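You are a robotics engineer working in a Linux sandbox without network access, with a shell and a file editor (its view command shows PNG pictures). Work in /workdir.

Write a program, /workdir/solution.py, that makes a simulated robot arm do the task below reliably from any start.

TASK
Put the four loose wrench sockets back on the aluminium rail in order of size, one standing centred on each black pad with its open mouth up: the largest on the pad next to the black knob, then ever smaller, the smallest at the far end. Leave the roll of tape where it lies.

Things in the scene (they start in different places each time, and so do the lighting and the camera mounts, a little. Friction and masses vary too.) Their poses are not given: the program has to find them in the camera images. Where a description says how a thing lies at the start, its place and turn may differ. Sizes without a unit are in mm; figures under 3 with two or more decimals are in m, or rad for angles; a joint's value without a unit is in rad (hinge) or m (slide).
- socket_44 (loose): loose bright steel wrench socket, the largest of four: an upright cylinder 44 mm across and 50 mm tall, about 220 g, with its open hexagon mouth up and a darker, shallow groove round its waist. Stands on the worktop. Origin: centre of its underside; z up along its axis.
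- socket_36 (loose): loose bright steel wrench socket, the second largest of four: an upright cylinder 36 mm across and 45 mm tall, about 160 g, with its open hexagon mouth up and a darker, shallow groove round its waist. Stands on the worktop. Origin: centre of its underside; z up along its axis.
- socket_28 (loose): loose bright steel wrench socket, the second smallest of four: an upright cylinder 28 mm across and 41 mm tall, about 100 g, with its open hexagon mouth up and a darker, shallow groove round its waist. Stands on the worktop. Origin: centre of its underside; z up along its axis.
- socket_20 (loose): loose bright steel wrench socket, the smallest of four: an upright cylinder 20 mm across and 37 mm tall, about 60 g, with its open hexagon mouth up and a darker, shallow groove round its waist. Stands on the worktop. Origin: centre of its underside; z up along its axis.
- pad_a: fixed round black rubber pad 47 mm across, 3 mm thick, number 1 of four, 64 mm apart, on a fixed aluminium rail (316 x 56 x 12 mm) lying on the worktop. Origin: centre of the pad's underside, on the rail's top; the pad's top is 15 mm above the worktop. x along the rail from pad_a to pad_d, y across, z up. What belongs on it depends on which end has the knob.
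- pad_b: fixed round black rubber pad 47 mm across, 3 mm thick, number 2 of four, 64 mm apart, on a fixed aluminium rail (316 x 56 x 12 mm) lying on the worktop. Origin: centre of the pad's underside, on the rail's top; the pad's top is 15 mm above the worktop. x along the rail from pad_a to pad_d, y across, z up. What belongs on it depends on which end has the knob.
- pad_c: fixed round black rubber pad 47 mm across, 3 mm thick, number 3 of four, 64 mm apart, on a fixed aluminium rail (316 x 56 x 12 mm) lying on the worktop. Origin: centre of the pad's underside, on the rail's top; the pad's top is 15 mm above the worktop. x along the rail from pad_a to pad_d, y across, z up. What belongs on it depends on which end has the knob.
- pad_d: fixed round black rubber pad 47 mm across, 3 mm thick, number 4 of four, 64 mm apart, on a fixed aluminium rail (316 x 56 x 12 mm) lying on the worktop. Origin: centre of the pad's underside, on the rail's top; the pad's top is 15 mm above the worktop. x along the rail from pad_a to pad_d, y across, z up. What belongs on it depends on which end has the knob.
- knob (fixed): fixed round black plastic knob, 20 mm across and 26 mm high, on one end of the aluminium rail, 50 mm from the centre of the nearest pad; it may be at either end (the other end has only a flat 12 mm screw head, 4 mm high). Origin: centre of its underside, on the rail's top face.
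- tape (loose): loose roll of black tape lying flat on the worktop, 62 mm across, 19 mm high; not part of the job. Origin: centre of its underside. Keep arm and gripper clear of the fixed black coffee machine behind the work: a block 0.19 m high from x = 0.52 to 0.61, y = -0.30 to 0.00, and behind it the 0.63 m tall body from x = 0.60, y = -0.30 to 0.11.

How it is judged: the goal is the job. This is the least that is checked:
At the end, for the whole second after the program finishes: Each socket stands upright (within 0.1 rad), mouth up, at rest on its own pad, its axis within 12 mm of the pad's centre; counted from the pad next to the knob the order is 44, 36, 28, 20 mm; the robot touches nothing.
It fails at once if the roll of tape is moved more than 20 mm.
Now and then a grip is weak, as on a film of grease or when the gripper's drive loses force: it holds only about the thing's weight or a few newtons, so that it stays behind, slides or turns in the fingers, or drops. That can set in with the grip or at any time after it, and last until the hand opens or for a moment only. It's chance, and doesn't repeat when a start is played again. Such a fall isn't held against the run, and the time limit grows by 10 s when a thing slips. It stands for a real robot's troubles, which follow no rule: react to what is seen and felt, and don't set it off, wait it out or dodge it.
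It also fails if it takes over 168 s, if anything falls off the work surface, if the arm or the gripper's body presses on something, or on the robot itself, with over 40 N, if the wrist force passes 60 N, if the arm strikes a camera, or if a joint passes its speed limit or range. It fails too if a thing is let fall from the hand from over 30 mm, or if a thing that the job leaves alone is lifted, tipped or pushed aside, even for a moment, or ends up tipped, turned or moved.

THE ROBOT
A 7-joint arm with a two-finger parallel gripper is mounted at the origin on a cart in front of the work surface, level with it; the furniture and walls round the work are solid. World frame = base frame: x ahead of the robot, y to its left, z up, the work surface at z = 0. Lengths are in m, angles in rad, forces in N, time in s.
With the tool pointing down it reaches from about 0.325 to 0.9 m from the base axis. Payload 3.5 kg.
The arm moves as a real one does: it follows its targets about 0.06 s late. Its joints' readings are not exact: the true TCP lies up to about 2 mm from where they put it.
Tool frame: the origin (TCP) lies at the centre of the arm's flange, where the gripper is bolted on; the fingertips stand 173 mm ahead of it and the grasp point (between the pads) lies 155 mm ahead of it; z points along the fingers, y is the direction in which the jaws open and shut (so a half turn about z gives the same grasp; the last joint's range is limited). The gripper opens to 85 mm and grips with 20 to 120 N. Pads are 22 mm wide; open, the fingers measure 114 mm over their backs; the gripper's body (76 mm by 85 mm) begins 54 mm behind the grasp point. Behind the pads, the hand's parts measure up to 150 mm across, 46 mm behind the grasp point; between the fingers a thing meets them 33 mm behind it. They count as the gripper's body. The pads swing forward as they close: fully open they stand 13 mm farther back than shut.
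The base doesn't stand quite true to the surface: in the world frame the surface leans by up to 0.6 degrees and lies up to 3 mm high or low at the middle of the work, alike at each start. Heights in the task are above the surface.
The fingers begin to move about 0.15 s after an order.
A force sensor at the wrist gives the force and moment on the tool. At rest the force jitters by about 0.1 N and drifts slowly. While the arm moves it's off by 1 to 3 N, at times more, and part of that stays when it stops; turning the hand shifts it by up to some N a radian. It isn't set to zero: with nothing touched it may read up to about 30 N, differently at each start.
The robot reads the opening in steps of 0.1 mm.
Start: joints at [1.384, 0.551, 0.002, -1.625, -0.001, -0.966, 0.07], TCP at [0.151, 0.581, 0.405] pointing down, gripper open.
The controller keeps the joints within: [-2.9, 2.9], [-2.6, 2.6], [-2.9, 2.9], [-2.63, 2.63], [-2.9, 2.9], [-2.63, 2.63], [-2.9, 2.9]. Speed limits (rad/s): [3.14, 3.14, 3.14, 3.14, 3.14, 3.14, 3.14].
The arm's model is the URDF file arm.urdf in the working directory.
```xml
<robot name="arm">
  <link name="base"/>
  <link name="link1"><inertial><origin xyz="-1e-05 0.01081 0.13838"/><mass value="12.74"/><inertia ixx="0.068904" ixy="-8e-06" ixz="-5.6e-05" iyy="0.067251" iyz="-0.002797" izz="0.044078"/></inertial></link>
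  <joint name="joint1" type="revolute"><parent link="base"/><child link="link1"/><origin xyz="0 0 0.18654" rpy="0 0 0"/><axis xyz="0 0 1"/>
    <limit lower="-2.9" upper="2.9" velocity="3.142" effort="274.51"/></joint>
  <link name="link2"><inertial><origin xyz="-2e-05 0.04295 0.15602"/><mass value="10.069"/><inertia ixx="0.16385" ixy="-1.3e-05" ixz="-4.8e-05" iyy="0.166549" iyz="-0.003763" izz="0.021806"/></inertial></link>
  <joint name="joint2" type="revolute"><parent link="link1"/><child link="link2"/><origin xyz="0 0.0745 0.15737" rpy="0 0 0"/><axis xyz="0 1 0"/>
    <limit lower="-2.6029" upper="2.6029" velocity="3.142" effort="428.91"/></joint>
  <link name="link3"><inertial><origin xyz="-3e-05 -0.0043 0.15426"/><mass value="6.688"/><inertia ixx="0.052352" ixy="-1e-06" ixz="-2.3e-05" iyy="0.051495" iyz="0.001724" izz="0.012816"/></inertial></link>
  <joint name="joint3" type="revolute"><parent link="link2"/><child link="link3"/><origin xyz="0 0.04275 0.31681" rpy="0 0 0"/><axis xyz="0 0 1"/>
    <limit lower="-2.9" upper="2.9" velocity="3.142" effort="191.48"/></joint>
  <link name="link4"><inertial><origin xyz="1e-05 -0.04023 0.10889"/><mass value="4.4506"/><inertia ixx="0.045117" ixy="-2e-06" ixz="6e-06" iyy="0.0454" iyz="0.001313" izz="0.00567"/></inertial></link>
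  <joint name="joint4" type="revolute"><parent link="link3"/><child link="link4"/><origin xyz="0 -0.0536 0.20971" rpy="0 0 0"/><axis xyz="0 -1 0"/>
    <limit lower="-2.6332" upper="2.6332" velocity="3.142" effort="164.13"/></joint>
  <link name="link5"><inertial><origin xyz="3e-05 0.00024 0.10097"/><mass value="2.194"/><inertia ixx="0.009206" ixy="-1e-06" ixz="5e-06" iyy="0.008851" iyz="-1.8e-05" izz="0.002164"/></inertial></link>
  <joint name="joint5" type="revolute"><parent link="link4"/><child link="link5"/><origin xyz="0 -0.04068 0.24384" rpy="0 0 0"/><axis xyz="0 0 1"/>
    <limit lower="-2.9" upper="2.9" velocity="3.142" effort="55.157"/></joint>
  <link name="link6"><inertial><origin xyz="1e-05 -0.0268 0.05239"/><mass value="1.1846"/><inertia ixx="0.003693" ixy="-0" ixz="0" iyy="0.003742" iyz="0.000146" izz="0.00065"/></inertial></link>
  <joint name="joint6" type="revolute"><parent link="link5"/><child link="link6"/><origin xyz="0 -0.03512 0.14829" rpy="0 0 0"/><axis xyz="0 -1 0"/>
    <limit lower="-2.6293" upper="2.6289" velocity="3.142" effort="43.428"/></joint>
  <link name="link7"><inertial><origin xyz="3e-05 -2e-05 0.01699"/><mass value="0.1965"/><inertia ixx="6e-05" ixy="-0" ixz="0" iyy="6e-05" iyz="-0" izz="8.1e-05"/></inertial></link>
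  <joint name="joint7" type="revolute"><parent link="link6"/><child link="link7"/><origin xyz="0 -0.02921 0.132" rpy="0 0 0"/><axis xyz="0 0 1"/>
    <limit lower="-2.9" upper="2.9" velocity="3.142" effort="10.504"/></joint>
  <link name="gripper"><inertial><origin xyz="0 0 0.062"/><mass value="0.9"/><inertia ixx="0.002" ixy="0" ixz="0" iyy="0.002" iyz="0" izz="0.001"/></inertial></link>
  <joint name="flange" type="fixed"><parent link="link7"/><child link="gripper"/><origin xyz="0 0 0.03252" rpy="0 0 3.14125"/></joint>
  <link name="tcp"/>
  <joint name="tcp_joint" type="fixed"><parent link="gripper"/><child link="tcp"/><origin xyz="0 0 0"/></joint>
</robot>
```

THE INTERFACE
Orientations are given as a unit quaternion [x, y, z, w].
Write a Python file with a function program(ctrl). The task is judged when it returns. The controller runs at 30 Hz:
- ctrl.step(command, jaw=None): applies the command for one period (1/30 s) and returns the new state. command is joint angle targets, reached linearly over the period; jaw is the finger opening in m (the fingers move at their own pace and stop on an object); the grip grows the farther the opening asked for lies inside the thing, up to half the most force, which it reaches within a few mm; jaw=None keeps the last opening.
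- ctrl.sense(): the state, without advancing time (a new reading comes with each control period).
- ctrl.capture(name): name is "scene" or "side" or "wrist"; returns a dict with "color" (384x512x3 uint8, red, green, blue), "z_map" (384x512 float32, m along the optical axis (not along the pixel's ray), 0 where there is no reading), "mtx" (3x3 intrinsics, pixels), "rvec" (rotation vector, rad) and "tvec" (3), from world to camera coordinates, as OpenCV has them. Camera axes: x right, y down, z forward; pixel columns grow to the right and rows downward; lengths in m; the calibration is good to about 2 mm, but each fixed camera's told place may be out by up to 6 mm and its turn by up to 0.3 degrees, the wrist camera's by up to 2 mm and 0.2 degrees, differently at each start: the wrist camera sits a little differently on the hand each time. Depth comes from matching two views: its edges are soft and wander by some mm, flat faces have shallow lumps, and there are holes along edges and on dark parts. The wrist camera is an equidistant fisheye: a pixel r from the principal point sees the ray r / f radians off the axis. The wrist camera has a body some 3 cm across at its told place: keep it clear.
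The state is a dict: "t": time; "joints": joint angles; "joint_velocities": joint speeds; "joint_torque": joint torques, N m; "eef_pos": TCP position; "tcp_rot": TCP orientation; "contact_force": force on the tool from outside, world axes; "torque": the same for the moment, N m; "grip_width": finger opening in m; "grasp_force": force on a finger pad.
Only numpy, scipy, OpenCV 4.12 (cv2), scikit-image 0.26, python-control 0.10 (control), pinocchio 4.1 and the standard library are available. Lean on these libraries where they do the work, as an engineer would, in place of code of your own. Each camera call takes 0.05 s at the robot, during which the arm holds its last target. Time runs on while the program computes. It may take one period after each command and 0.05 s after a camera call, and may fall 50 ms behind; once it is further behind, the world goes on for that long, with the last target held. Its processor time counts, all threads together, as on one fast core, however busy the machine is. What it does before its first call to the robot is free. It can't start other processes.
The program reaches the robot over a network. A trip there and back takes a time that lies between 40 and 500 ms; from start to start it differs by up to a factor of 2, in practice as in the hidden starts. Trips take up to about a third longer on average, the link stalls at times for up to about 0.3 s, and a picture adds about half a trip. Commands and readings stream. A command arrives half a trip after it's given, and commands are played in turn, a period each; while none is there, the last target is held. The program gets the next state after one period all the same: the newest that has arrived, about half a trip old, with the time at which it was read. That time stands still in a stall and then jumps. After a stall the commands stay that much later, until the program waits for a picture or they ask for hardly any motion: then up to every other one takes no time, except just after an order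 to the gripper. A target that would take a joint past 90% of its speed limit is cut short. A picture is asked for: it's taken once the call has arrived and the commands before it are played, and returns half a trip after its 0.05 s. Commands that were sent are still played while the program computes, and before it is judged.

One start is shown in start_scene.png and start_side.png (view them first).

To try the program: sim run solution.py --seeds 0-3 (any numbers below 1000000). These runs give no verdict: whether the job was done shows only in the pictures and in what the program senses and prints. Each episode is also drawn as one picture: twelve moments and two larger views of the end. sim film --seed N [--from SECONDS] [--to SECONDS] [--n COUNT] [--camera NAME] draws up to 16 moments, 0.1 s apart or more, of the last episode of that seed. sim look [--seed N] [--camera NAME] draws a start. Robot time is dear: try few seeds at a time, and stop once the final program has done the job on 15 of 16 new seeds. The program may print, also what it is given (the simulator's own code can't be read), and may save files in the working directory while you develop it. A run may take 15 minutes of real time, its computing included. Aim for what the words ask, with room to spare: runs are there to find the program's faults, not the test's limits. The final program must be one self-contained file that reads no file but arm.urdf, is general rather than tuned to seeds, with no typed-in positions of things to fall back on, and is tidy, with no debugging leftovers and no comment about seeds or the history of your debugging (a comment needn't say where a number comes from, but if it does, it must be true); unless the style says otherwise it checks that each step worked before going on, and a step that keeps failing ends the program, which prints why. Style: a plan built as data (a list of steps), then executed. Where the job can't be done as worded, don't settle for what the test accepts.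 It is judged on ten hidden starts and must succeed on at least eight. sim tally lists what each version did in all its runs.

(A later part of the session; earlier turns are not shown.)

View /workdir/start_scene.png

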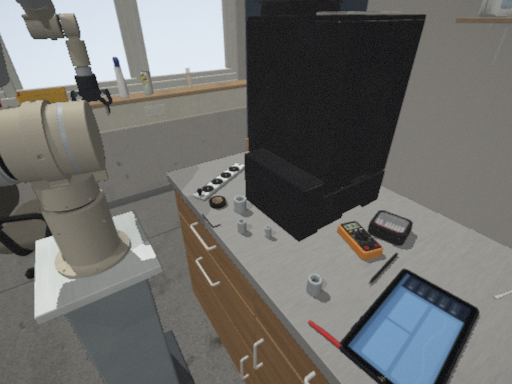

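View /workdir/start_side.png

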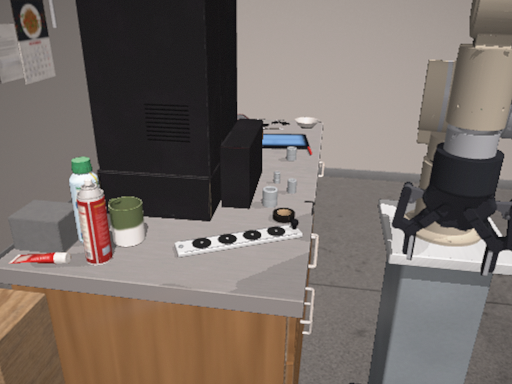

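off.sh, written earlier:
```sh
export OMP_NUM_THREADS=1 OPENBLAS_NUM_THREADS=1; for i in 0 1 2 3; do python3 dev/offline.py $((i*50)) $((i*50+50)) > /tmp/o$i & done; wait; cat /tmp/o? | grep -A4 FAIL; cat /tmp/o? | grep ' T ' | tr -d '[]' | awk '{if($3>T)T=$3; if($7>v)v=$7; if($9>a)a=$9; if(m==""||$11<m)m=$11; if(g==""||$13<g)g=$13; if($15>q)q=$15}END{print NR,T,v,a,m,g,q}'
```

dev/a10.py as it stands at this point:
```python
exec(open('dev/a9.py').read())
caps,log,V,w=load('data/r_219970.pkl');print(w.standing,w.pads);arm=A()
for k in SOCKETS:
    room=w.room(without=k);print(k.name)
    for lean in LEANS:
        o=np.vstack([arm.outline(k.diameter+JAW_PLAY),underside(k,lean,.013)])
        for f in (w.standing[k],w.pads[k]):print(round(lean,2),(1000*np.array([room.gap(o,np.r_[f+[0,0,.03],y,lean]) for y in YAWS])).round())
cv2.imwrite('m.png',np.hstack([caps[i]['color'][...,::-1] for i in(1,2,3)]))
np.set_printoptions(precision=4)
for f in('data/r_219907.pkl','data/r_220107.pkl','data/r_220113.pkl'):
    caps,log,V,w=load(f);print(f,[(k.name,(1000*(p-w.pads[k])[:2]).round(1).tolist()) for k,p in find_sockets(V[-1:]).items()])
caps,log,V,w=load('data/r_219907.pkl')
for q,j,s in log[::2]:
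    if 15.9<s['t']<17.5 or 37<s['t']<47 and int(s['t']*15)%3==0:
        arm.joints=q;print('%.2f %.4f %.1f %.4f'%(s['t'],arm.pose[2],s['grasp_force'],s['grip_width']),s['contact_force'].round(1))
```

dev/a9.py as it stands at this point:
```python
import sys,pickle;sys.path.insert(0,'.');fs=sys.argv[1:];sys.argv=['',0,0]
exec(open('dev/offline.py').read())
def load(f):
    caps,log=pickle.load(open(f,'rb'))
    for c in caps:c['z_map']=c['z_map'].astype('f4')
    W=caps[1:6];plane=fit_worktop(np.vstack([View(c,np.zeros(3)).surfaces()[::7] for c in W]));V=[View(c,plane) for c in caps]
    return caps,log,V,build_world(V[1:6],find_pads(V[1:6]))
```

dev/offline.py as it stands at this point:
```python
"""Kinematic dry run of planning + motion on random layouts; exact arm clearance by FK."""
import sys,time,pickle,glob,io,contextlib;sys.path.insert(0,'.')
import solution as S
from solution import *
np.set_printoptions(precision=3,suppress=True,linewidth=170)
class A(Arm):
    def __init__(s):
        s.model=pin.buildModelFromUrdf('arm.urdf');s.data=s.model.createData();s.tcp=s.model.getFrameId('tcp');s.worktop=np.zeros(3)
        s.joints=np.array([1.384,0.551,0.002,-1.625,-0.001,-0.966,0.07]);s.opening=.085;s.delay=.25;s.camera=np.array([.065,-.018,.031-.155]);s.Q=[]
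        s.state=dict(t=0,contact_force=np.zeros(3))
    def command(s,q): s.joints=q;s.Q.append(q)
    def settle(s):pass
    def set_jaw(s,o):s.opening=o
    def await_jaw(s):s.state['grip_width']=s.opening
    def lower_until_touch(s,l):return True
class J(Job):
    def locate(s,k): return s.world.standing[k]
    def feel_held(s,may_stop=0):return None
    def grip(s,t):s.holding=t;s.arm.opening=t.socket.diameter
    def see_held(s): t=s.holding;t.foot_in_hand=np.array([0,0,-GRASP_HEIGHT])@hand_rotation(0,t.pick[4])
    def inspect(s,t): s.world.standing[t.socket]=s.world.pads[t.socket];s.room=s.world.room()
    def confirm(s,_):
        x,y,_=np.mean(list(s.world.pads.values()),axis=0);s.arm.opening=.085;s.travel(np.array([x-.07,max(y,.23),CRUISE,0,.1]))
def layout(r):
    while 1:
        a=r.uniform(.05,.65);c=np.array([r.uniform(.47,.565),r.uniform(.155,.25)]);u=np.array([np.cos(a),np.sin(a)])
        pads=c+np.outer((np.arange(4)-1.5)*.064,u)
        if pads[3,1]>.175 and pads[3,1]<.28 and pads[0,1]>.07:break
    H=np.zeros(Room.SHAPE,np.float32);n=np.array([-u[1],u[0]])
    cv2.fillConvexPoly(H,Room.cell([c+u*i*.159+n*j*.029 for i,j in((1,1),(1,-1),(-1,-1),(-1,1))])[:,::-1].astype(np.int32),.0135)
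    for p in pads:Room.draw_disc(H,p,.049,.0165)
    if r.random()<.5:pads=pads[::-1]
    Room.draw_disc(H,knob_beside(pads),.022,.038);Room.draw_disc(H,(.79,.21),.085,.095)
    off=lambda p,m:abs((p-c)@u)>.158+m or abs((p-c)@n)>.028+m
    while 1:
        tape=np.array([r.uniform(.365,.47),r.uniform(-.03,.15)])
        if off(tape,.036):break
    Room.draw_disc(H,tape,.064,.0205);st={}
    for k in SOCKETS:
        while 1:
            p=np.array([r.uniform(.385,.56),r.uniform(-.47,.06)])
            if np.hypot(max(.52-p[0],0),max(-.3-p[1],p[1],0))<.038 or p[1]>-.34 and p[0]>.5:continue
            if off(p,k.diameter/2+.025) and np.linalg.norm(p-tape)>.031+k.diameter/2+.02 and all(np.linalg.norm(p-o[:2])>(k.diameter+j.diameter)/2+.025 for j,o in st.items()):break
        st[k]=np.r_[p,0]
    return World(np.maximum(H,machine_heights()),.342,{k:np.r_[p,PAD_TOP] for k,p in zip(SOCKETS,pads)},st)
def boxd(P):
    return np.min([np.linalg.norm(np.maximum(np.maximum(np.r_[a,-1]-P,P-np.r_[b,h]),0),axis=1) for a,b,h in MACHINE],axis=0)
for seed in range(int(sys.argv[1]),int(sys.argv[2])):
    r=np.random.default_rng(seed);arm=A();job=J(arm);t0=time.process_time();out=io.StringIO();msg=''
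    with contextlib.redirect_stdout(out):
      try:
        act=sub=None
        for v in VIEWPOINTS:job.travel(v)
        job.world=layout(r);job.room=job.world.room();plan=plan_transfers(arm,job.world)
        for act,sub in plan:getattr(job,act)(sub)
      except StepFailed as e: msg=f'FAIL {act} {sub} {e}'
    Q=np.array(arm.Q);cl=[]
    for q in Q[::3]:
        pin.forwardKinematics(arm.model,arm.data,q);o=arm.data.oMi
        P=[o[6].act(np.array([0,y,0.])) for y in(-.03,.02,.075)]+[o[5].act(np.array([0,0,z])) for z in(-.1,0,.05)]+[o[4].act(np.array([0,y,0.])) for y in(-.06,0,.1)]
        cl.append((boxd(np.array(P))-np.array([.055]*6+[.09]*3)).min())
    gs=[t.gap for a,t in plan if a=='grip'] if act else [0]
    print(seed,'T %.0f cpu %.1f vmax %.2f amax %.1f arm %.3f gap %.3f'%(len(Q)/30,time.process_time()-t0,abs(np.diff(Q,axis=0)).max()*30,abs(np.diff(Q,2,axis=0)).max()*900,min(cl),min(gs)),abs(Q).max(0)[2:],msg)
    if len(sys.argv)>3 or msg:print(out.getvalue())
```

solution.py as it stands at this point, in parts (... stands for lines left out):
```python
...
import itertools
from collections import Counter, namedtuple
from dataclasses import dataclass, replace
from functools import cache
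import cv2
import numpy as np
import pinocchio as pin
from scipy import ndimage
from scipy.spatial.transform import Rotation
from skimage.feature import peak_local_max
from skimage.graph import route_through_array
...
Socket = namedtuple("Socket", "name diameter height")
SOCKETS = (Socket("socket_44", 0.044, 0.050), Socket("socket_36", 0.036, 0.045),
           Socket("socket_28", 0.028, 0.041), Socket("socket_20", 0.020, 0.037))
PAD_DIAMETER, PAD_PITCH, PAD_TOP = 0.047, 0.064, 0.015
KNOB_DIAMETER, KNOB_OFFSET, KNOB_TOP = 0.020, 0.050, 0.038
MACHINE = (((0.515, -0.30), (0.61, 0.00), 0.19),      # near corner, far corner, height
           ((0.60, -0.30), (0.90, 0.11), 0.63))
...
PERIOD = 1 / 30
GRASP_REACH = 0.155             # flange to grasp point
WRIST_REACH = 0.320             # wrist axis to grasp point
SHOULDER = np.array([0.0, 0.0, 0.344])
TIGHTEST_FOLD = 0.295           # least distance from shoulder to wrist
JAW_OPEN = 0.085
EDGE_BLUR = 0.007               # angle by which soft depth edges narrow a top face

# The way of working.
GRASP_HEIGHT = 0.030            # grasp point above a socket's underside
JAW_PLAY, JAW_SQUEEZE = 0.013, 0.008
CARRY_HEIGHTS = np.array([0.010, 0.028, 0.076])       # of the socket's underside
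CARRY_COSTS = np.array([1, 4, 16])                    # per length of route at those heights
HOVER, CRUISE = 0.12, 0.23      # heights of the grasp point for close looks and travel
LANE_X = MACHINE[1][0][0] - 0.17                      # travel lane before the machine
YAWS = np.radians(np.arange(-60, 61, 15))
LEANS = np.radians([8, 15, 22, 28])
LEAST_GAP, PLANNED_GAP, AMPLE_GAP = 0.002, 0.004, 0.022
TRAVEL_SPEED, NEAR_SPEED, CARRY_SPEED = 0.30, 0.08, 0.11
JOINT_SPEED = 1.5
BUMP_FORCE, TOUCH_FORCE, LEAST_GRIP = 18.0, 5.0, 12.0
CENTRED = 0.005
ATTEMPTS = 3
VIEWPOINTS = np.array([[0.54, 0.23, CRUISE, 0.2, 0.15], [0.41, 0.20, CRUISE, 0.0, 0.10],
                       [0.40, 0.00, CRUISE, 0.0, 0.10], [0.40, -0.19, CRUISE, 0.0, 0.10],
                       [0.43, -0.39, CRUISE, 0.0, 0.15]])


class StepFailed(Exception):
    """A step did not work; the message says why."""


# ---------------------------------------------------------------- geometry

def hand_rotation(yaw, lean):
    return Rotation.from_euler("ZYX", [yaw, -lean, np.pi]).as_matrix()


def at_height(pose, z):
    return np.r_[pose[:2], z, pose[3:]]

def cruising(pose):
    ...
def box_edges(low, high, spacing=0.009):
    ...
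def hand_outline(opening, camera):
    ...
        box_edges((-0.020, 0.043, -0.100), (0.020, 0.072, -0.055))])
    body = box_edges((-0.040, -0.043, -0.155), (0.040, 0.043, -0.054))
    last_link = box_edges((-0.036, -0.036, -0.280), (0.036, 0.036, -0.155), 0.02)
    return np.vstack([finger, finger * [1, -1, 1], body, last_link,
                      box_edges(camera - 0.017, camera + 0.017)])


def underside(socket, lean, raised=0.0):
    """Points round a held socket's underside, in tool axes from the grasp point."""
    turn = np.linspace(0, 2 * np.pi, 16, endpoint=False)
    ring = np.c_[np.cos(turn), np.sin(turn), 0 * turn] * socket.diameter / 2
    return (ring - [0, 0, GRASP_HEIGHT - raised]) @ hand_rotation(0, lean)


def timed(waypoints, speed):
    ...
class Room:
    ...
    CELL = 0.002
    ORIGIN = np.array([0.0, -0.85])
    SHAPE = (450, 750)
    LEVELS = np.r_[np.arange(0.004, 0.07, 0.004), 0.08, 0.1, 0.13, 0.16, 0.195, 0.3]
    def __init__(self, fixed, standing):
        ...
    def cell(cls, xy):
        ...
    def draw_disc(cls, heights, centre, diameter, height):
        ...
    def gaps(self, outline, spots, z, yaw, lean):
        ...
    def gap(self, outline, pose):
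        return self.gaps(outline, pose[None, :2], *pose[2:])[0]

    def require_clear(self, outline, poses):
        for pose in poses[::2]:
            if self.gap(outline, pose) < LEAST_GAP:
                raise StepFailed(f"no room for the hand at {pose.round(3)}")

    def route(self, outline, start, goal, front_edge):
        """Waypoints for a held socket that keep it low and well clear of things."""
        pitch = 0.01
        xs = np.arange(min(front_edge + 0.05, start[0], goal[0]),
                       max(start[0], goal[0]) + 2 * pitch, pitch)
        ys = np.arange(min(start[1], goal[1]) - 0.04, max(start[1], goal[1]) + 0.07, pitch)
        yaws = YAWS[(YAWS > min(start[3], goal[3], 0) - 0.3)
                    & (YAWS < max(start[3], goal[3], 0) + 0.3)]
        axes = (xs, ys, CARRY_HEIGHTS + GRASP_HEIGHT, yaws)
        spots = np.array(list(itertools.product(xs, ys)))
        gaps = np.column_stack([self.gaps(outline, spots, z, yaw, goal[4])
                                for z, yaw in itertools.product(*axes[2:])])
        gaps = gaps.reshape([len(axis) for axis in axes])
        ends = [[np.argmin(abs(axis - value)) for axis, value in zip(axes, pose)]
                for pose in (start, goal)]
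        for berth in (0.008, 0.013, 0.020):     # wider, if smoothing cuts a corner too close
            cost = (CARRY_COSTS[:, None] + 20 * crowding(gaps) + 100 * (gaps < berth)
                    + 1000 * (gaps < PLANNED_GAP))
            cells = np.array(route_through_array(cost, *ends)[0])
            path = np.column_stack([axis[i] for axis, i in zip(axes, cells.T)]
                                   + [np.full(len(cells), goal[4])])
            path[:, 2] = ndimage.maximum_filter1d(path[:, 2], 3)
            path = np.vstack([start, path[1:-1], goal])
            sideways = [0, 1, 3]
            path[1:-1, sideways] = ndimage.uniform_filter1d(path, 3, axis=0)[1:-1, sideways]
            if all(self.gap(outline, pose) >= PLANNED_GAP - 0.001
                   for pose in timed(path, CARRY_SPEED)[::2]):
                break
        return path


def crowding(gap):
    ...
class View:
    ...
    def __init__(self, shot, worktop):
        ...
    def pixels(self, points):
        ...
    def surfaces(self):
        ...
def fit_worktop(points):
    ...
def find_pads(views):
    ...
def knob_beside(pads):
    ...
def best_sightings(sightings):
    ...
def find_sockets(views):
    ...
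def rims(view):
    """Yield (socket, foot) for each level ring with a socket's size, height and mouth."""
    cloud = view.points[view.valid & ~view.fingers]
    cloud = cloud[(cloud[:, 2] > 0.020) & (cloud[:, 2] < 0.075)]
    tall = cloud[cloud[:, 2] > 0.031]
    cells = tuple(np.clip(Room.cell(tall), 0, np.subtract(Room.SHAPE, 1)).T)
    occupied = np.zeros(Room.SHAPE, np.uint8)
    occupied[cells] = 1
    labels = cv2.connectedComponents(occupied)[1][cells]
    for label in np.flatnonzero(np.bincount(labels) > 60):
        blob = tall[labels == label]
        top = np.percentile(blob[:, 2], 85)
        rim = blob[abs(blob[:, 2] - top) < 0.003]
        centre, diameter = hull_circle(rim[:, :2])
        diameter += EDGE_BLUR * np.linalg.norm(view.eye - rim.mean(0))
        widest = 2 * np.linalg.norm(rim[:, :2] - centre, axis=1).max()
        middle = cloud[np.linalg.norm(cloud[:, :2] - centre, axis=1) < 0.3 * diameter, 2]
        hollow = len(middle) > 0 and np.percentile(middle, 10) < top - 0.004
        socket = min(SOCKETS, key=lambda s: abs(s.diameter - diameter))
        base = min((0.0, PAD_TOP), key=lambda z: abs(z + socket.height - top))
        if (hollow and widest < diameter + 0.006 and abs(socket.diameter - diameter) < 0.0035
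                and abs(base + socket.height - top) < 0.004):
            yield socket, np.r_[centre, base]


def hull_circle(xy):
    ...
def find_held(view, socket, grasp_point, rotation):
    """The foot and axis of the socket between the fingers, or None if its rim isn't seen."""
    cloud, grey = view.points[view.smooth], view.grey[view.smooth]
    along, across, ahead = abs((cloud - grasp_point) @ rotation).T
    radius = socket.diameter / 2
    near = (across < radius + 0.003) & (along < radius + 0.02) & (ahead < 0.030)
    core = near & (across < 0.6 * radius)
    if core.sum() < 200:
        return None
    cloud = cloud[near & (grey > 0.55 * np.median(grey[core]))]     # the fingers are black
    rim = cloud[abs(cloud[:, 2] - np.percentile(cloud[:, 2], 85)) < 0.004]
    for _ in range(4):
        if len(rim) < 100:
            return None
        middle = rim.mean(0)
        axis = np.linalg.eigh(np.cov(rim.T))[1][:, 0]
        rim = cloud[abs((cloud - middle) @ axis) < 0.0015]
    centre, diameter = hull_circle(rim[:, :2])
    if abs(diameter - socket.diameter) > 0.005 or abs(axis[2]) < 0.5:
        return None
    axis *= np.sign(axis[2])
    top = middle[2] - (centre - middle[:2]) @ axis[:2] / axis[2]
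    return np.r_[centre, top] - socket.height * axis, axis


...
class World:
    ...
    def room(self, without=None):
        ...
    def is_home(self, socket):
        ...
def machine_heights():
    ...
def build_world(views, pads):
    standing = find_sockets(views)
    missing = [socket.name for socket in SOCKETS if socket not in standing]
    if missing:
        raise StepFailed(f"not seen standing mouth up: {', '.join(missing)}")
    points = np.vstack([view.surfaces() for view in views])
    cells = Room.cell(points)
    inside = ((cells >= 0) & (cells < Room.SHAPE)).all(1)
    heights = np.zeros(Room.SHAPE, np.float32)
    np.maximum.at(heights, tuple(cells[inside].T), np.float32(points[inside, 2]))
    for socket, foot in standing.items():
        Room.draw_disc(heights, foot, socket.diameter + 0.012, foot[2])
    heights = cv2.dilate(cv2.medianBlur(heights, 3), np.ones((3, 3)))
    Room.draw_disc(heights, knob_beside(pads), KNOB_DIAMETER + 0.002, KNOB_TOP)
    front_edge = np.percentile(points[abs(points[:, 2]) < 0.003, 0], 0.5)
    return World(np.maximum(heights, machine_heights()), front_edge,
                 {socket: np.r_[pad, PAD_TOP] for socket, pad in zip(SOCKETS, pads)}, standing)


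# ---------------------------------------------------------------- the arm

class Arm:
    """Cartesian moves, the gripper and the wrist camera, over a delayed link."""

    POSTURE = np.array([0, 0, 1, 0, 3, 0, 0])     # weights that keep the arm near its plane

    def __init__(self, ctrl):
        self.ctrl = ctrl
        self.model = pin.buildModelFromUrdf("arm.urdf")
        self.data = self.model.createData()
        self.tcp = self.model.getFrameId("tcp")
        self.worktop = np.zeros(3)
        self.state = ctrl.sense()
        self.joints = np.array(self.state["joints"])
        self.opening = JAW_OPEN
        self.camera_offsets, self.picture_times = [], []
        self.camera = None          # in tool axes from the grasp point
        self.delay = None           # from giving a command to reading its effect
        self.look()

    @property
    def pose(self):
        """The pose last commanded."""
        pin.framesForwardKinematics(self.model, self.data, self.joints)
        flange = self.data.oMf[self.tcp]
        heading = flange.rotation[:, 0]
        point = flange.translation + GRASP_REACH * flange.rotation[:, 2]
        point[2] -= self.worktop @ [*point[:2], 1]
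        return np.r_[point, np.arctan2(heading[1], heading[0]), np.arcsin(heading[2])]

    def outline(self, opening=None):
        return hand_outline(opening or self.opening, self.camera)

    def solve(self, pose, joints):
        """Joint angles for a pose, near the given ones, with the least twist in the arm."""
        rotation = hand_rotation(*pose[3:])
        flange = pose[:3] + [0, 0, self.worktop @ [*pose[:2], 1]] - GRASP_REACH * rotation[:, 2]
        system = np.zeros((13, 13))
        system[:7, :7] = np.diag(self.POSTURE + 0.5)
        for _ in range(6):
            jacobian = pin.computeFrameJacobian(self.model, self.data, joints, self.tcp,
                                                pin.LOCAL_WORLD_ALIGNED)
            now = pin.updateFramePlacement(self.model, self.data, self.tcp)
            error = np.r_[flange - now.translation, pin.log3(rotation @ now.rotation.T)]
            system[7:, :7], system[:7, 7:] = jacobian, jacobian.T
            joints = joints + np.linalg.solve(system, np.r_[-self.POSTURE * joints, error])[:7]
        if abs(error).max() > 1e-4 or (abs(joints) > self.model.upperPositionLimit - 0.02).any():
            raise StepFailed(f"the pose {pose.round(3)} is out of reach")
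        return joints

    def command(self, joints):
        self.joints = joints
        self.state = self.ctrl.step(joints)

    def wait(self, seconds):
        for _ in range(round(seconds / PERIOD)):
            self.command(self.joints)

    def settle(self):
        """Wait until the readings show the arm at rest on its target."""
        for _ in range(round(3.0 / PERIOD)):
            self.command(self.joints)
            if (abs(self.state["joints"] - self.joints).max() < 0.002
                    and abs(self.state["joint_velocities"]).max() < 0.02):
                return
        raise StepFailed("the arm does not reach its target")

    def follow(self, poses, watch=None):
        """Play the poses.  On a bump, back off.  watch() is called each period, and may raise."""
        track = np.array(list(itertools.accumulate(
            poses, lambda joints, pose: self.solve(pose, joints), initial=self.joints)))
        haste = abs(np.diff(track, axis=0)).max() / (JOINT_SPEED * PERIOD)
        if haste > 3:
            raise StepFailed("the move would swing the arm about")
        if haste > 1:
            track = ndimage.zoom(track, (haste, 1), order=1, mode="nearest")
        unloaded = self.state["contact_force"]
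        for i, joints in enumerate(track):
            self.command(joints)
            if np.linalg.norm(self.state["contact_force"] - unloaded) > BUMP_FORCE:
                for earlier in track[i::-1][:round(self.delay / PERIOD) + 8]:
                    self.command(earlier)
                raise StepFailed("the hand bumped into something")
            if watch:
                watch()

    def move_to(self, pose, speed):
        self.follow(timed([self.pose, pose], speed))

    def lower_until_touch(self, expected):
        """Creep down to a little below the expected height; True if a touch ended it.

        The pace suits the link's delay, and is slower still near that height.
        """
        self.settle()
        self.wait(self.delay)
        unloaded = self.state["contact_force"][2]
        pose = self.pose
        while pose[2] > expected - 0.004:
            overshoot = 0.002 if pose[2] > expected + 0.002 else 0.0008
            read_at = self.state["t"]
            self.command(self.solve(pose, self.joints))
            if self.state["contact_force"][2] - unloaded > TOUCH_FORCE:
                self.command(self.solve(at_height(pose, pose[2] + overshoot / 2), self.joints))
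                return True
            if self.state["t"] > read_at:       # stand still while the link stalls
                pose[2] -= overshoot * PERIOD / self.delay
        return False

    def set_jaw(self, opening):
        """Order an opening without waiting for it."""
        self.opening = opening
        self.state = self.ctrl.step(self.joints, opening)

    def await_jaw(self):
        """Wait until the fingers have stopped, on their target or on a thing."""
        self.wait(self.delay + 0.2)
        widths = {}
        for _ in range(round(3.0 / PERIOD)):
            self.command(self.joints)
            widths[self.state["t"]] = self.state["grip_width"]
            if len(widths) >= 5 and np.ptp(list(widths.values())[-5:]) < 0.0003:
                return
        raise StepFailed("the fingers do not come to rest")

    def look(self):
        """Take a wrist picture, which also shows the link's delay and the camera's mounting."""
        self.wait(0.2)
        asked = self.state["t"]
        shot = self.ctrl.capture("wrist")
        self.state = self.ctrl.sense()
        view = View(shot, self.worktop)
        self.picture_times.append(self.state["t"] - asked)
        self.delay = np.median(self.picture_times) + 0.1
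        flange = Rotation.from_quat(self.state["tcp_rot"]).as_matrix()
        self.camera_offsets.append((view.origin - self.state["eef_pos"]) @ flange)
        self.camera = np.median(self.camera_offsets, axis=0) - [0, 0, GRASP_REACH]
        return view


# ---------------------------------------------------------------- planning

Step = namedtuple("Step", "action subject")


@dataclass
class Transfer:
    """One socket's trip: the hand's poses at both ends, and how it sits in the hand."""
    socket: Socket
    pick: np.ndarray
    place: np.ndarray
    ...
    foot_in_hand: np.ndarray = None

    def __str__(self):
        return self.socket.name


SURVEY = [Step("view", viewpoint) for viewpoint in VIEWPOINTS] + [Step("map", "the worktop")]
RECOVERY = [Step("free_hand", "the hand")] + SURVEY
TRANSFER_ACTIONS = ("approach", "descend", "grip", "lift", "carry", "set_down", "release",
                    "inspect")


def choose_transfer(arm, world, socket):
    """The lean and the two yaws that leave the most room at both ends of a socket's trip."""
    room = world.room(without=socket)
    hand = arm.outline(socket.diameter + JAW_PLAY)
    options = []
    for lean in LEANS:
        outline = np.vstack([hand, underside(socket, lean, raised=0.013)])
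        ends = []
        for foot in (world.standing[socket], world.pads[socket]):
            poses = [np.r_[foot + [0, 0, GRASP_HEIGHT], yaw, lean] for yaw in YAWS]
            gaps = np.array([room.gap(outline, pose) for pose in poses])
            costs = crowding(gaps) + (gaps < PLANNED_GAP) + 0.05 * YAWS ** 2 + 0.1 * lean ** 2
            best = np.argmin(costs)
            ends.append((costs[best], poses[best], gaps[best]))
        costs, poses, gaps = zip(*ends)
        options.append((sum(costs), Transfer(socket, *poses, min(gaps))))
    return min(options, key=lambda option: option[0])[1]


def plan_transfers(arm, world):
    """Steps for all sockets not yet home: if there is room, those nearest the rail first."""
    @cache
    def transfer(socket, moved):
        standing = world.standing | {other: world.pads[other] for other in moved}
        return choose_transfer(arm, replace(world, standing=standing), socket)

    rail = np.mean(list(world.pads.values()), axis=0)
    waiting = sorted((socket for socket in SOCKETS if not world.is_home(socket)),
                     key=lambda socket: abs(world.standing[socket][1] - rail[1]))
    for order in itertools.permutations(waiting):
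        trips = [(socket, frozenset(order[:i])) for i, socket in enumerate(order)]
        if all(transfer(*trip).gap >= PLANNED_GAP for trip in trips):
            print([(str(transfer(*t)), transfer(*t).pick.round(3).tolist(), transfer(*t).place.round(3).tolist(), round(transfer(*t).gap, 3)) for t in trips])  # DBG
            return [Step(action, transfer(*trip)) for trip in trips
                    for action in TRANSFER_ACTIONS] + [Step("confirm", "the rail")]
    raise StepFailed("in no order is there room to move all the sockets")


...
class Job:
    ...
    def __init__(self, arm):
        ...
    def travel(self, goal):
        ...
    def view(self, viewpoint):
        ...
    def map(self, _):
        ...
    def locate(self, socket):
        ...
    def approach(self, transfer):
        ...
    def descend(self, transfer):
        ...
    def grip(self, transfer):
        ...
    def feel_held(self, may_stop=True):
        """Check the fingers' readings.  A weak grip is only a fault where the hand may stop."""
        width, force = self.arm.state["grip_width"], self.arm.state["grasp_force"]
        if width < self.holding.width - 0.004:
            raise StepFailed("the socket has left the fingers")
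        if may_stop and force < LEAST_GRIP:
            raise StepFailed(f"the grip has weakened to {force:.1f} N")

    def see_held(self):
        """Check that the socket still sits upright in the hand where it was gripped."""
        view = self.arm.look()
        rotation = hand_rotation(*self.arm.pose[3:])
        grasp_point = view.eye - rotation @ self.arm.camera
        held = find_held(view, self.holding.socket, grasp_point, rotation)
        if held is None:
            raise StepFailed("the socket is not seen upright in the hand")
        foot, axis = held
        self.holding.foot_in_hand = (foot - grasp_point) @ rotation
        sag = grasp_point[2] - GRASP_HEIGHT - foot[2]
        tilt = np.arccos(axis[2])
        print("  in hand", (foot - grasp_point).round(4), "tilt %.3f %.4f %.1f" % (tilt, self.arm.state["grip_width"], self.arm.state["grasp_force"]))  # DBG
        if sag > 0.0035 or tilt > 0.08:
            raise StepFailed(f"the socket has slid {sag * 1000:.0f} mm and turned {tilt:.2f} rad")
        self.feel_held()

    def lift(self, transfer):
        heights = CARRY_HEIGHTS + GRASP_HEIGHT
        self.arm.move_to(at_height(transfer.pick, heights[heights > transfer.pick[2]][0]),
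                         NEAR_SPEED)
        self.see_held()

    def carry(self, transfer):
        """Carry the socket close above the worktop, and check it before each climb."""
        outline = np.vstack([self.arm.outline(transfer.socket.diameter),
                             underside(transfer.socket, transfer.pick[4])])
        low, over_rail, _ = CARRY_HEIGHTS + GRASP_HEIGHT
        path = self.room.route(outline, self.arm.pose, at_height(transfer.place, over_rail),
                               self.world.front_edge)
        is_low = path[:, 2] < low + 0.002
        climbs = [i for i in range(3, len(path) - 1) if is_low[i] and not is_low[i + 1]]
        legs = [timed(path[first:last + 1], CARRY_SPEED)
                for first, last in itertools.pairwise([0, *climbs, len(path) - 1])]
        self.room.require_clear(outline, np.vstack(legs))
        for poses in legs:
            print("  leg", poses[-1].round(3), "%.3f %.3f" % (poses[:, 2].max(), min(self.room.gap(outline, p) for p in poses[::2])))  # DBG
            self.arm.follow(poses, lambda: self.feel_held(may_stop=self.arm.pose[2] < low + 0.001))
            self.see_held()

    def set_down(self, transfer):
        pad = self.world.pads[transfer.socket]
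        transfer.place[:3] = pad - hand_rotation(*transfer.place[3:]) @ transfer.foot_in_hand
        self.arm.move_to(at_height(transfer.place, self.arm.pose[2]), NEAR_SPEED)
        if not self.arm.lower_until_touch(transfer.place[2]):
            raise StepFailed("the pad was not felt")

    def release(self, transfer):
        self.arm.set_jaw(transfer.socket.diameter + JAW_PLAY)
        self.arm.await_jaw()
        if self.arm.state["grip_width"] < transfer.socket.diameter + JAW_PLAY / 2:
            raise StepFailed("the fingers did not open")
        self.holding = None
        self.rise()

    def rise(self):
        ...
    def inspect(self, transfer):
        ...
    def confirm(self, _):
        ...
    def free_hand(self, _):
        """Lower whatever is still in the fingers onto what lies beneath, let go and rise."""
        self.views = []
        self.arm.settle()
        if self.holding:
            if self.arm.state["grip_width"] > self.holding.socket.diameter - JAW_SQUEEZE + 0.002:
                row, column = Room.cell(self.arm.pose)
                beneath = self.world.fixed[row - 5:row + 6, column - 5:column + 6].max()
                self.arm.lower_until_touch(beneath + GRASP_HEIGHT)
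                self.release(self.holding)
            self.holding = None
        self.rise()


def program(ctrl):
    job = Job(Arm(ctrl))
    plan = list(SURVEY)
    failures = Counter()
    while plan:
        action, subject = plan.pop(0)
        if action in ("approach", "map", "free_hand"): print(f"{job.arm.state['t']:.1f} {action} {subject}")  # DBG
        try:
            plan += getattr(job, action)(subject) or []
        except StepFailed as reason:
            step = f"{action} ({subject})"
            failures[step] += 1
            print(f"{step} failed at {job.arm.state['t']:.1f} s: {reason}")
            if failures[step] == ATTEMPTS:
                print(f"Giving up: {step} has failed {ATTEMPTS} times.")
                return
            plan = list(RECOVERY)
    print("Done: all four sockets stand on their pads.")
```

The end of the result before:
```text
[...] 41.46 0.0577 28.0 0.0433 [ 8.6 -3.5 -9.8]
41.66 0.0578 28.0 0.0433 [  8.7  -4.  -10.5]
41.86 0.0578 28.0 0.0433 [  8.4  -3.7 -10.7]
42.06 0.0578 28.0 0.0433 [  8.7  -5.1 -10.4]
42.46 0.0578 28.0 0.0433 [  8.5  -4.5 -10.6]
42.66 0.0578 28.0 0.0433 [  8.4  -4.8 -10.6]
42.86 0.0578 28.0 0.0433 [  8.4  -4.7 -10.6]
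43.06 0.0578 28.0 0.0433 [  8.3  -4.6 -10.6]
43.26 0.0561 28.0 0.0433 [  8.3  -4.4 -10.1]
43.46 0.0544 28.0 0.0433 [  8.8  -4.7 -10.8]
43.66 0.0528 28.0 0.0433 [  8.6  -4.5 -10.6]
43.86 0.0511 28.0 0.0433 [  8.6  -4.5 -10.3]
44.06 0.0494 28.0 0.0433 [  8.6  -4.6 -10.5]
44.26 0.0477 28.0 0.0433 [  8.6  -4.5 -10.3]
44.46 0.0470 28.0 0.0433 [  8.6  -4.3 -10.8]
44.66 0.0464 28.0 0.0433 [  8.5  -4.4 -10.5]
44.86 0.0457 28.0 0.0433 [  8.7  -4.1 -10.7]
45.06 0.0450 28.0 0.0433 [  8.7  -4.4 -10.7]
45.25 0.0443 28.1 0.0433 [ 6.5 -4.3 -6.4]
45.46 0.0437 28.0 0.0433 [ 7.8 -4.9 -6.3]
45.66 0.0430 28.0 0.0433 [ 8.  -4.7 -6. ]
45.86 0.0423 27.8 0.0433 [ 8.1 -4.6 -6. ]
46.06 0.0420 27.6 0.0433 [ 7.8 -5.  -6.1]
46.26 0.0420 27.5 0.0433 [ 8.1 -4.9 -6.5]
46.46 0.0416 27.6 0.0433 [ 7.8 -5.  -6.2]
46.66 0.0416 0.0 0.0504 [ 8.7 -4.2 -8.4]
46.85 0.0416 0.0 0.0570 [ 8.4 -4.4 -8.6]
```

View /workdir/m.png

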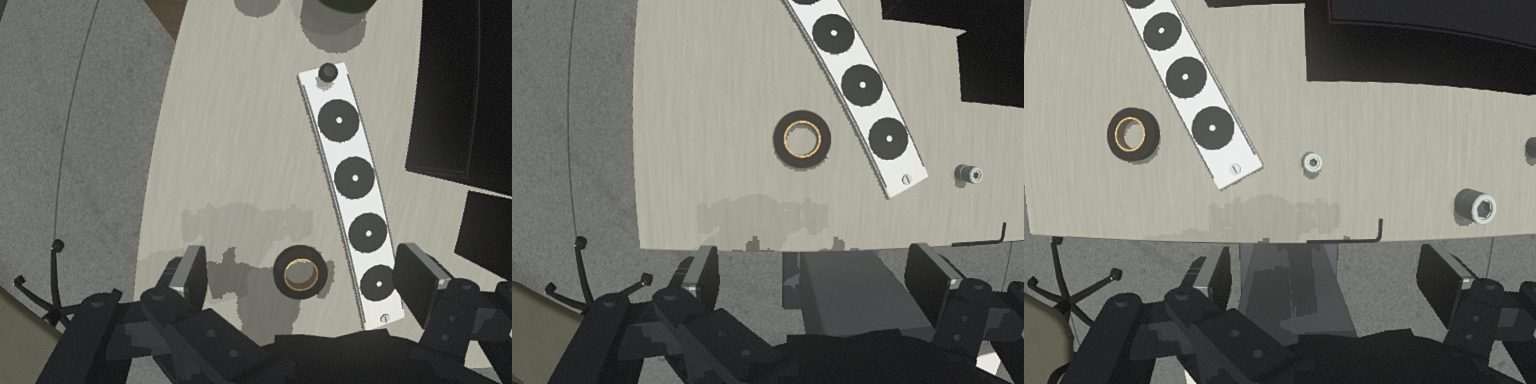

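```bash
cd /workdir; cat > dev/a11.py <<'E'
exec(open('dev/a9.py').read())
caps,log,V,w=load('data/r_219907.pkl');arm=A();ims=[]
for i,(c,v) in enumerate(zip(caps,V)):
    if c['jaw'] and c['s']['grasp_force']>5:
        k=min(SOCKETS,key=lambda s:abs(s.diameter-c['s']['grip_width']));arm.joints=c['q'];R=hand_rotation(*arm.pose[3:]);g=v.eye-R@np.array([.065,-.018,-.1237])
        foot,ax=find_held(v,k,g,R);t=np.linspace(0,6.28,40);top=foot+ax*k.height
        im=cv2.resize(c['color'][...,::-1],None,fx=3,fy=3,interpolation=cv2.INTER_CUBIC)
        for p in v.pixels(top+np.c_[np.cos(t),np.sin(t),0*t]*k.diameter/2):cv2.circle(im,tuple((p*3+1).astype(int).tolist()),2,(0,0,255),-1)
        for sgn in(-1,1):
            for p in v.pixels(g+np.c_[np.linspace(-.011,.011,5),np.full(5,sgn*k.diameter/2),np.full(5,.016)]@R.T):cv2.circle(im,tuple((p*3+1).astype(int).tolist()),2,(0,255,0),-1)
        ims.append(im[600:1100,650:1200])
cv2.imwrite('m.png',np.hstack(ims[::3]))
E
python3 dev/a11.py
```

View /workdir/m.png

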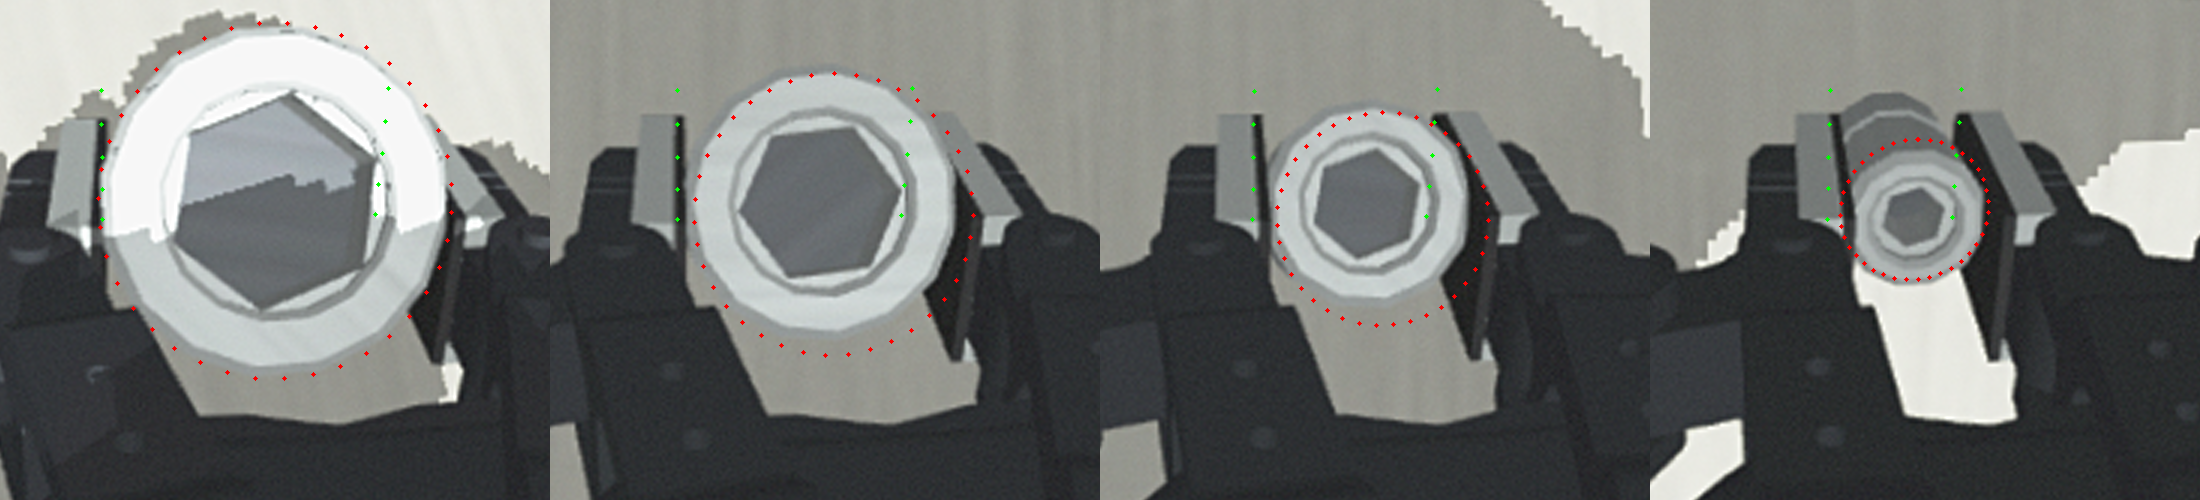

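```bash
cd /workdir; python3 - <<'E'
s=open('solution.py').read()
def rep(a,b):
    global s
    assert s.count(a)==1,(s.count(a),a)
    s=s.replace(a,b)
def between(a,b,new):
    global s
    i=s.index(a);j=s.index(b,i) if b else len(s);s=s[:i]+new+s[j:]
rep('''    centre, diameter = hull_circle(rim[:, :2])
    if abs(diameter - socket.diameter) > 0.005 or''','''    centre = middle[:2]
    for _ in range(3):      # the sides of the finger pads are bright too, but lie farther out
        ring = rim[np.linalg.norm(rim[:, :2] - centre, axis=1) < radius + 0.0005]
        if len(ring) < 100:
            return None
        centre, diameter = hull_circle(ring[:, :2])
    if abs(diameter - socket.diameter) > 0.005 or''')
rep("GRASP_HEIGHT = 0.030            # grasp point above a socket's underside\n","DEEP_GRIP = 0.030               # grasp point above a socket's underside\nSHALLOW_GRIP = 0.003            # grasp point below its rim, where the fingertips need room\n")
rep("[8, 15, 22, 28]","[0, 8, 15, 22, 28]")
rep("18.0, 5.0, 12.0","18.0, 5.0, 45.0")
between("def underside","def timed",'''def underside(socket, depth, lean):
    """Points round a held socket's underside, that deep below the grasp point, in tool axes."""
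    turn = np.linspace(0, 2 * np.pi, 16, endpoint=False)
    ring = np.c_[np.cos(turn), np.sin(turn), 0 * turn] * socket.diameter / 2
    return (ring - [0, 0, depth]) @ hand_rotation(0, lean)


''')
rep("def route(self, outline, start, goal, front_edge):","def route(self, outline, start, goal, heights, front_edge):")
rep("CARRY_HEIGHTS + GRASP_HEIGHT, yaws)","heights, yaws)")
rep("    socket: Socket\n","    socket: Socket\n    grip_height: float\n")
between("def choose_transfer","def plan_transfers",'''def choose_transfer(arm, world, socket):
    """The grip, lean and two yaws that leave the most room at both ends of a socket's trip."""
    room = world.room(without=socket)
    hand = arm.outline(socket.diameter + JAW_PLAY)
    options = []
    for grip_height, lean in itertools.product((DEEP_GRIP, socket.height - SHALLOW_GRIP), LEANS):
        outline = np.vstack([hand, underside(socket, grip_height - CARRY_HEIGHTS[0], lean)])
        awkwardness = 0.3 * (lean - 0.15) ** 2 + 0.1 * (grip_height > DEEP_GRIP)
        ends = []
        for foot in (world.standing[socket], world.pads[socket]):
            poses = [np.r_[foot + [0, 0, grip_height], yaw, lean] for yaw in YAWS]
            gaps = np.array([room.gap(outline, pose) for pose in poses])
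            costs = crowding(gaps) + 5 * (gaps < PLANNED_GAP) + 0.05 * YAWS ** 2 + awkwardness
            best = np.argmin(costs)
            ends.append((costs[best], poses[best], gaps[best]))
        costs, poses, gaps = zip(*ends)
        options.append((sum(costs), Transfer(socket, grip_height, *poses, min(gaps))))
    return min(options, key=lambda option: option[0])[1]


''')
rep('''class StepFailed(Exception):
    """A step did not work; the message says why."""
''','''class StepFailed(Exception):
    """A step did not work; the message says why."""


class Slipped(StepFailed):
    """The grip on a socket gave way."""
''')
for m in ('"the socket has left','f"the grip has weak','"the socket is not seen upright','f"the socket has slid','"the pad was not felt'):
    rep("StepFailed("+m,"Slipped("+m)
rep("grasp_point[2] - GRASP_HEIGHT - foot[2]","grasp_point[2] - self.holding.grip_height - foot[2]")
rep("heights = CARRY_HEIGHTS + GRASP_HEIGHT\n","heights = CARRY_HEIGHTS + transfer.grip_height\n")
between("        outline = np.vstack([self.arm.outline(transfer.socket.diameter)","        is_low",'''        socket, grip_height = transfer.socket, transfer.grip_height
        outline = np.vstack([self.arm.outline(socket.diameter),
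                             underside(socket, grip_height, transfer.pick[4])])
        low, over_rail, _ = heights = CARRY_HEIGHTS + grip_height
        path = self.room.route(outline, self.arm.pose, at_height(transfer.place, over_rail),
                               heights, self.world.front_edge)
''')
rep("(beneath + GRASP_HEIGHT)","(beneath + self.holding.grip_height)")
rep('''RECOVERY = [Step("free_hand", "the hand")] + SURVEY
''','')
rep('''def program(ctrl):
''','''    def find_again(self, transfer):
        """Look for a socket where the hand let it go, and plan the rest."""
        self.locate(transfer.socket)
        self.room = self.world.room()
        return plan_transfers(self.arm, self.world)


def program(ctrl):
''')
s=s.replace("        self.rise()\n\n\n    def find_again","        self.rise()\n\n    def find_again")
rep("            plan = list(RECOVERY)\n",'''            look = [Step("find_again", subject)] if isinstance(reason, Slipped) else SURVEY
            plan = [Step("free_hand", "the hand"), *look]
''')
rep("transfer(*t).place.round(3).tolist(), round(transfer(*t).gap, 3))","transfer(*t).place.round(3).tolist(), float(round(transfer(*t).gap, 3)))")
open('solution.py','w').write(s)
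o=open('dev/offline.py').read()
o=o.replace("-GRASP_HEIGHT","-t.grip_height").replace("r.uniform(.155,.25)","r.uniform(.125,.25)").replace("pads[3,1]>.175 and pads[3,1]<.28 and pads[0,1]>.07","pads[3,1]>.165 and pads[3,1]<.29 and pads[0,1]>.07 and (np.array([.6,.11])-c)@[u[1],-u[0]]>.04").replace("r.uniform(.385,.56)","r.uniform(.375,.55)")
open('dev/offline.py','w').write(o)
E
grep -n GRASP_HEIGHT solution.py; python3 dev/a11.py; bash dev/off.sh
```

View /workdir/m.png

```text
58 T 56 cpu 2.6 vmax 1.42 amax 5.0 arm 0.012 gap 0.007 [0.372 2.511 0.148 0.966 1.783] FAIL approach socket_20 no room for the hand at [0.605 0.178 0.228 1.047 0.019]
[('socket_28', [0.421, -0.173, 0.03, 0.0, 0.14], [0.522, 0.148, 0.045, 0.0, 0.14], 0.029), ('socket_36', [0.469, -0.327, 0.03, 1.047, 0.262], [0.585, 0.163, 0.045, -0.524, 0.262], 0.014), ('socket_44', [0.428, -0.397, 0.03, 0.0, 0.0], [0.647, 0.178, 0.045, 1.047, 0.0], 0.007), ('socket_20', [0.467, -0.465, 0.03, 0.0, 0.14], [0.46, 0.133, 0.045, 0.0, 0.14], 0.033)]
  leg [ 0.395  0.047  0.04  -0.262  0.14 ] 0.040 0.015
  leg [ 0.522  0.148  0.058 -0.     0.14 ] 0.058 0.023
  leg [ 0.402 -0.057  0.04   0.524  0.262] 0.040 0.021
200 76 1.51 18.8 0.012 0.005 2.546
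```

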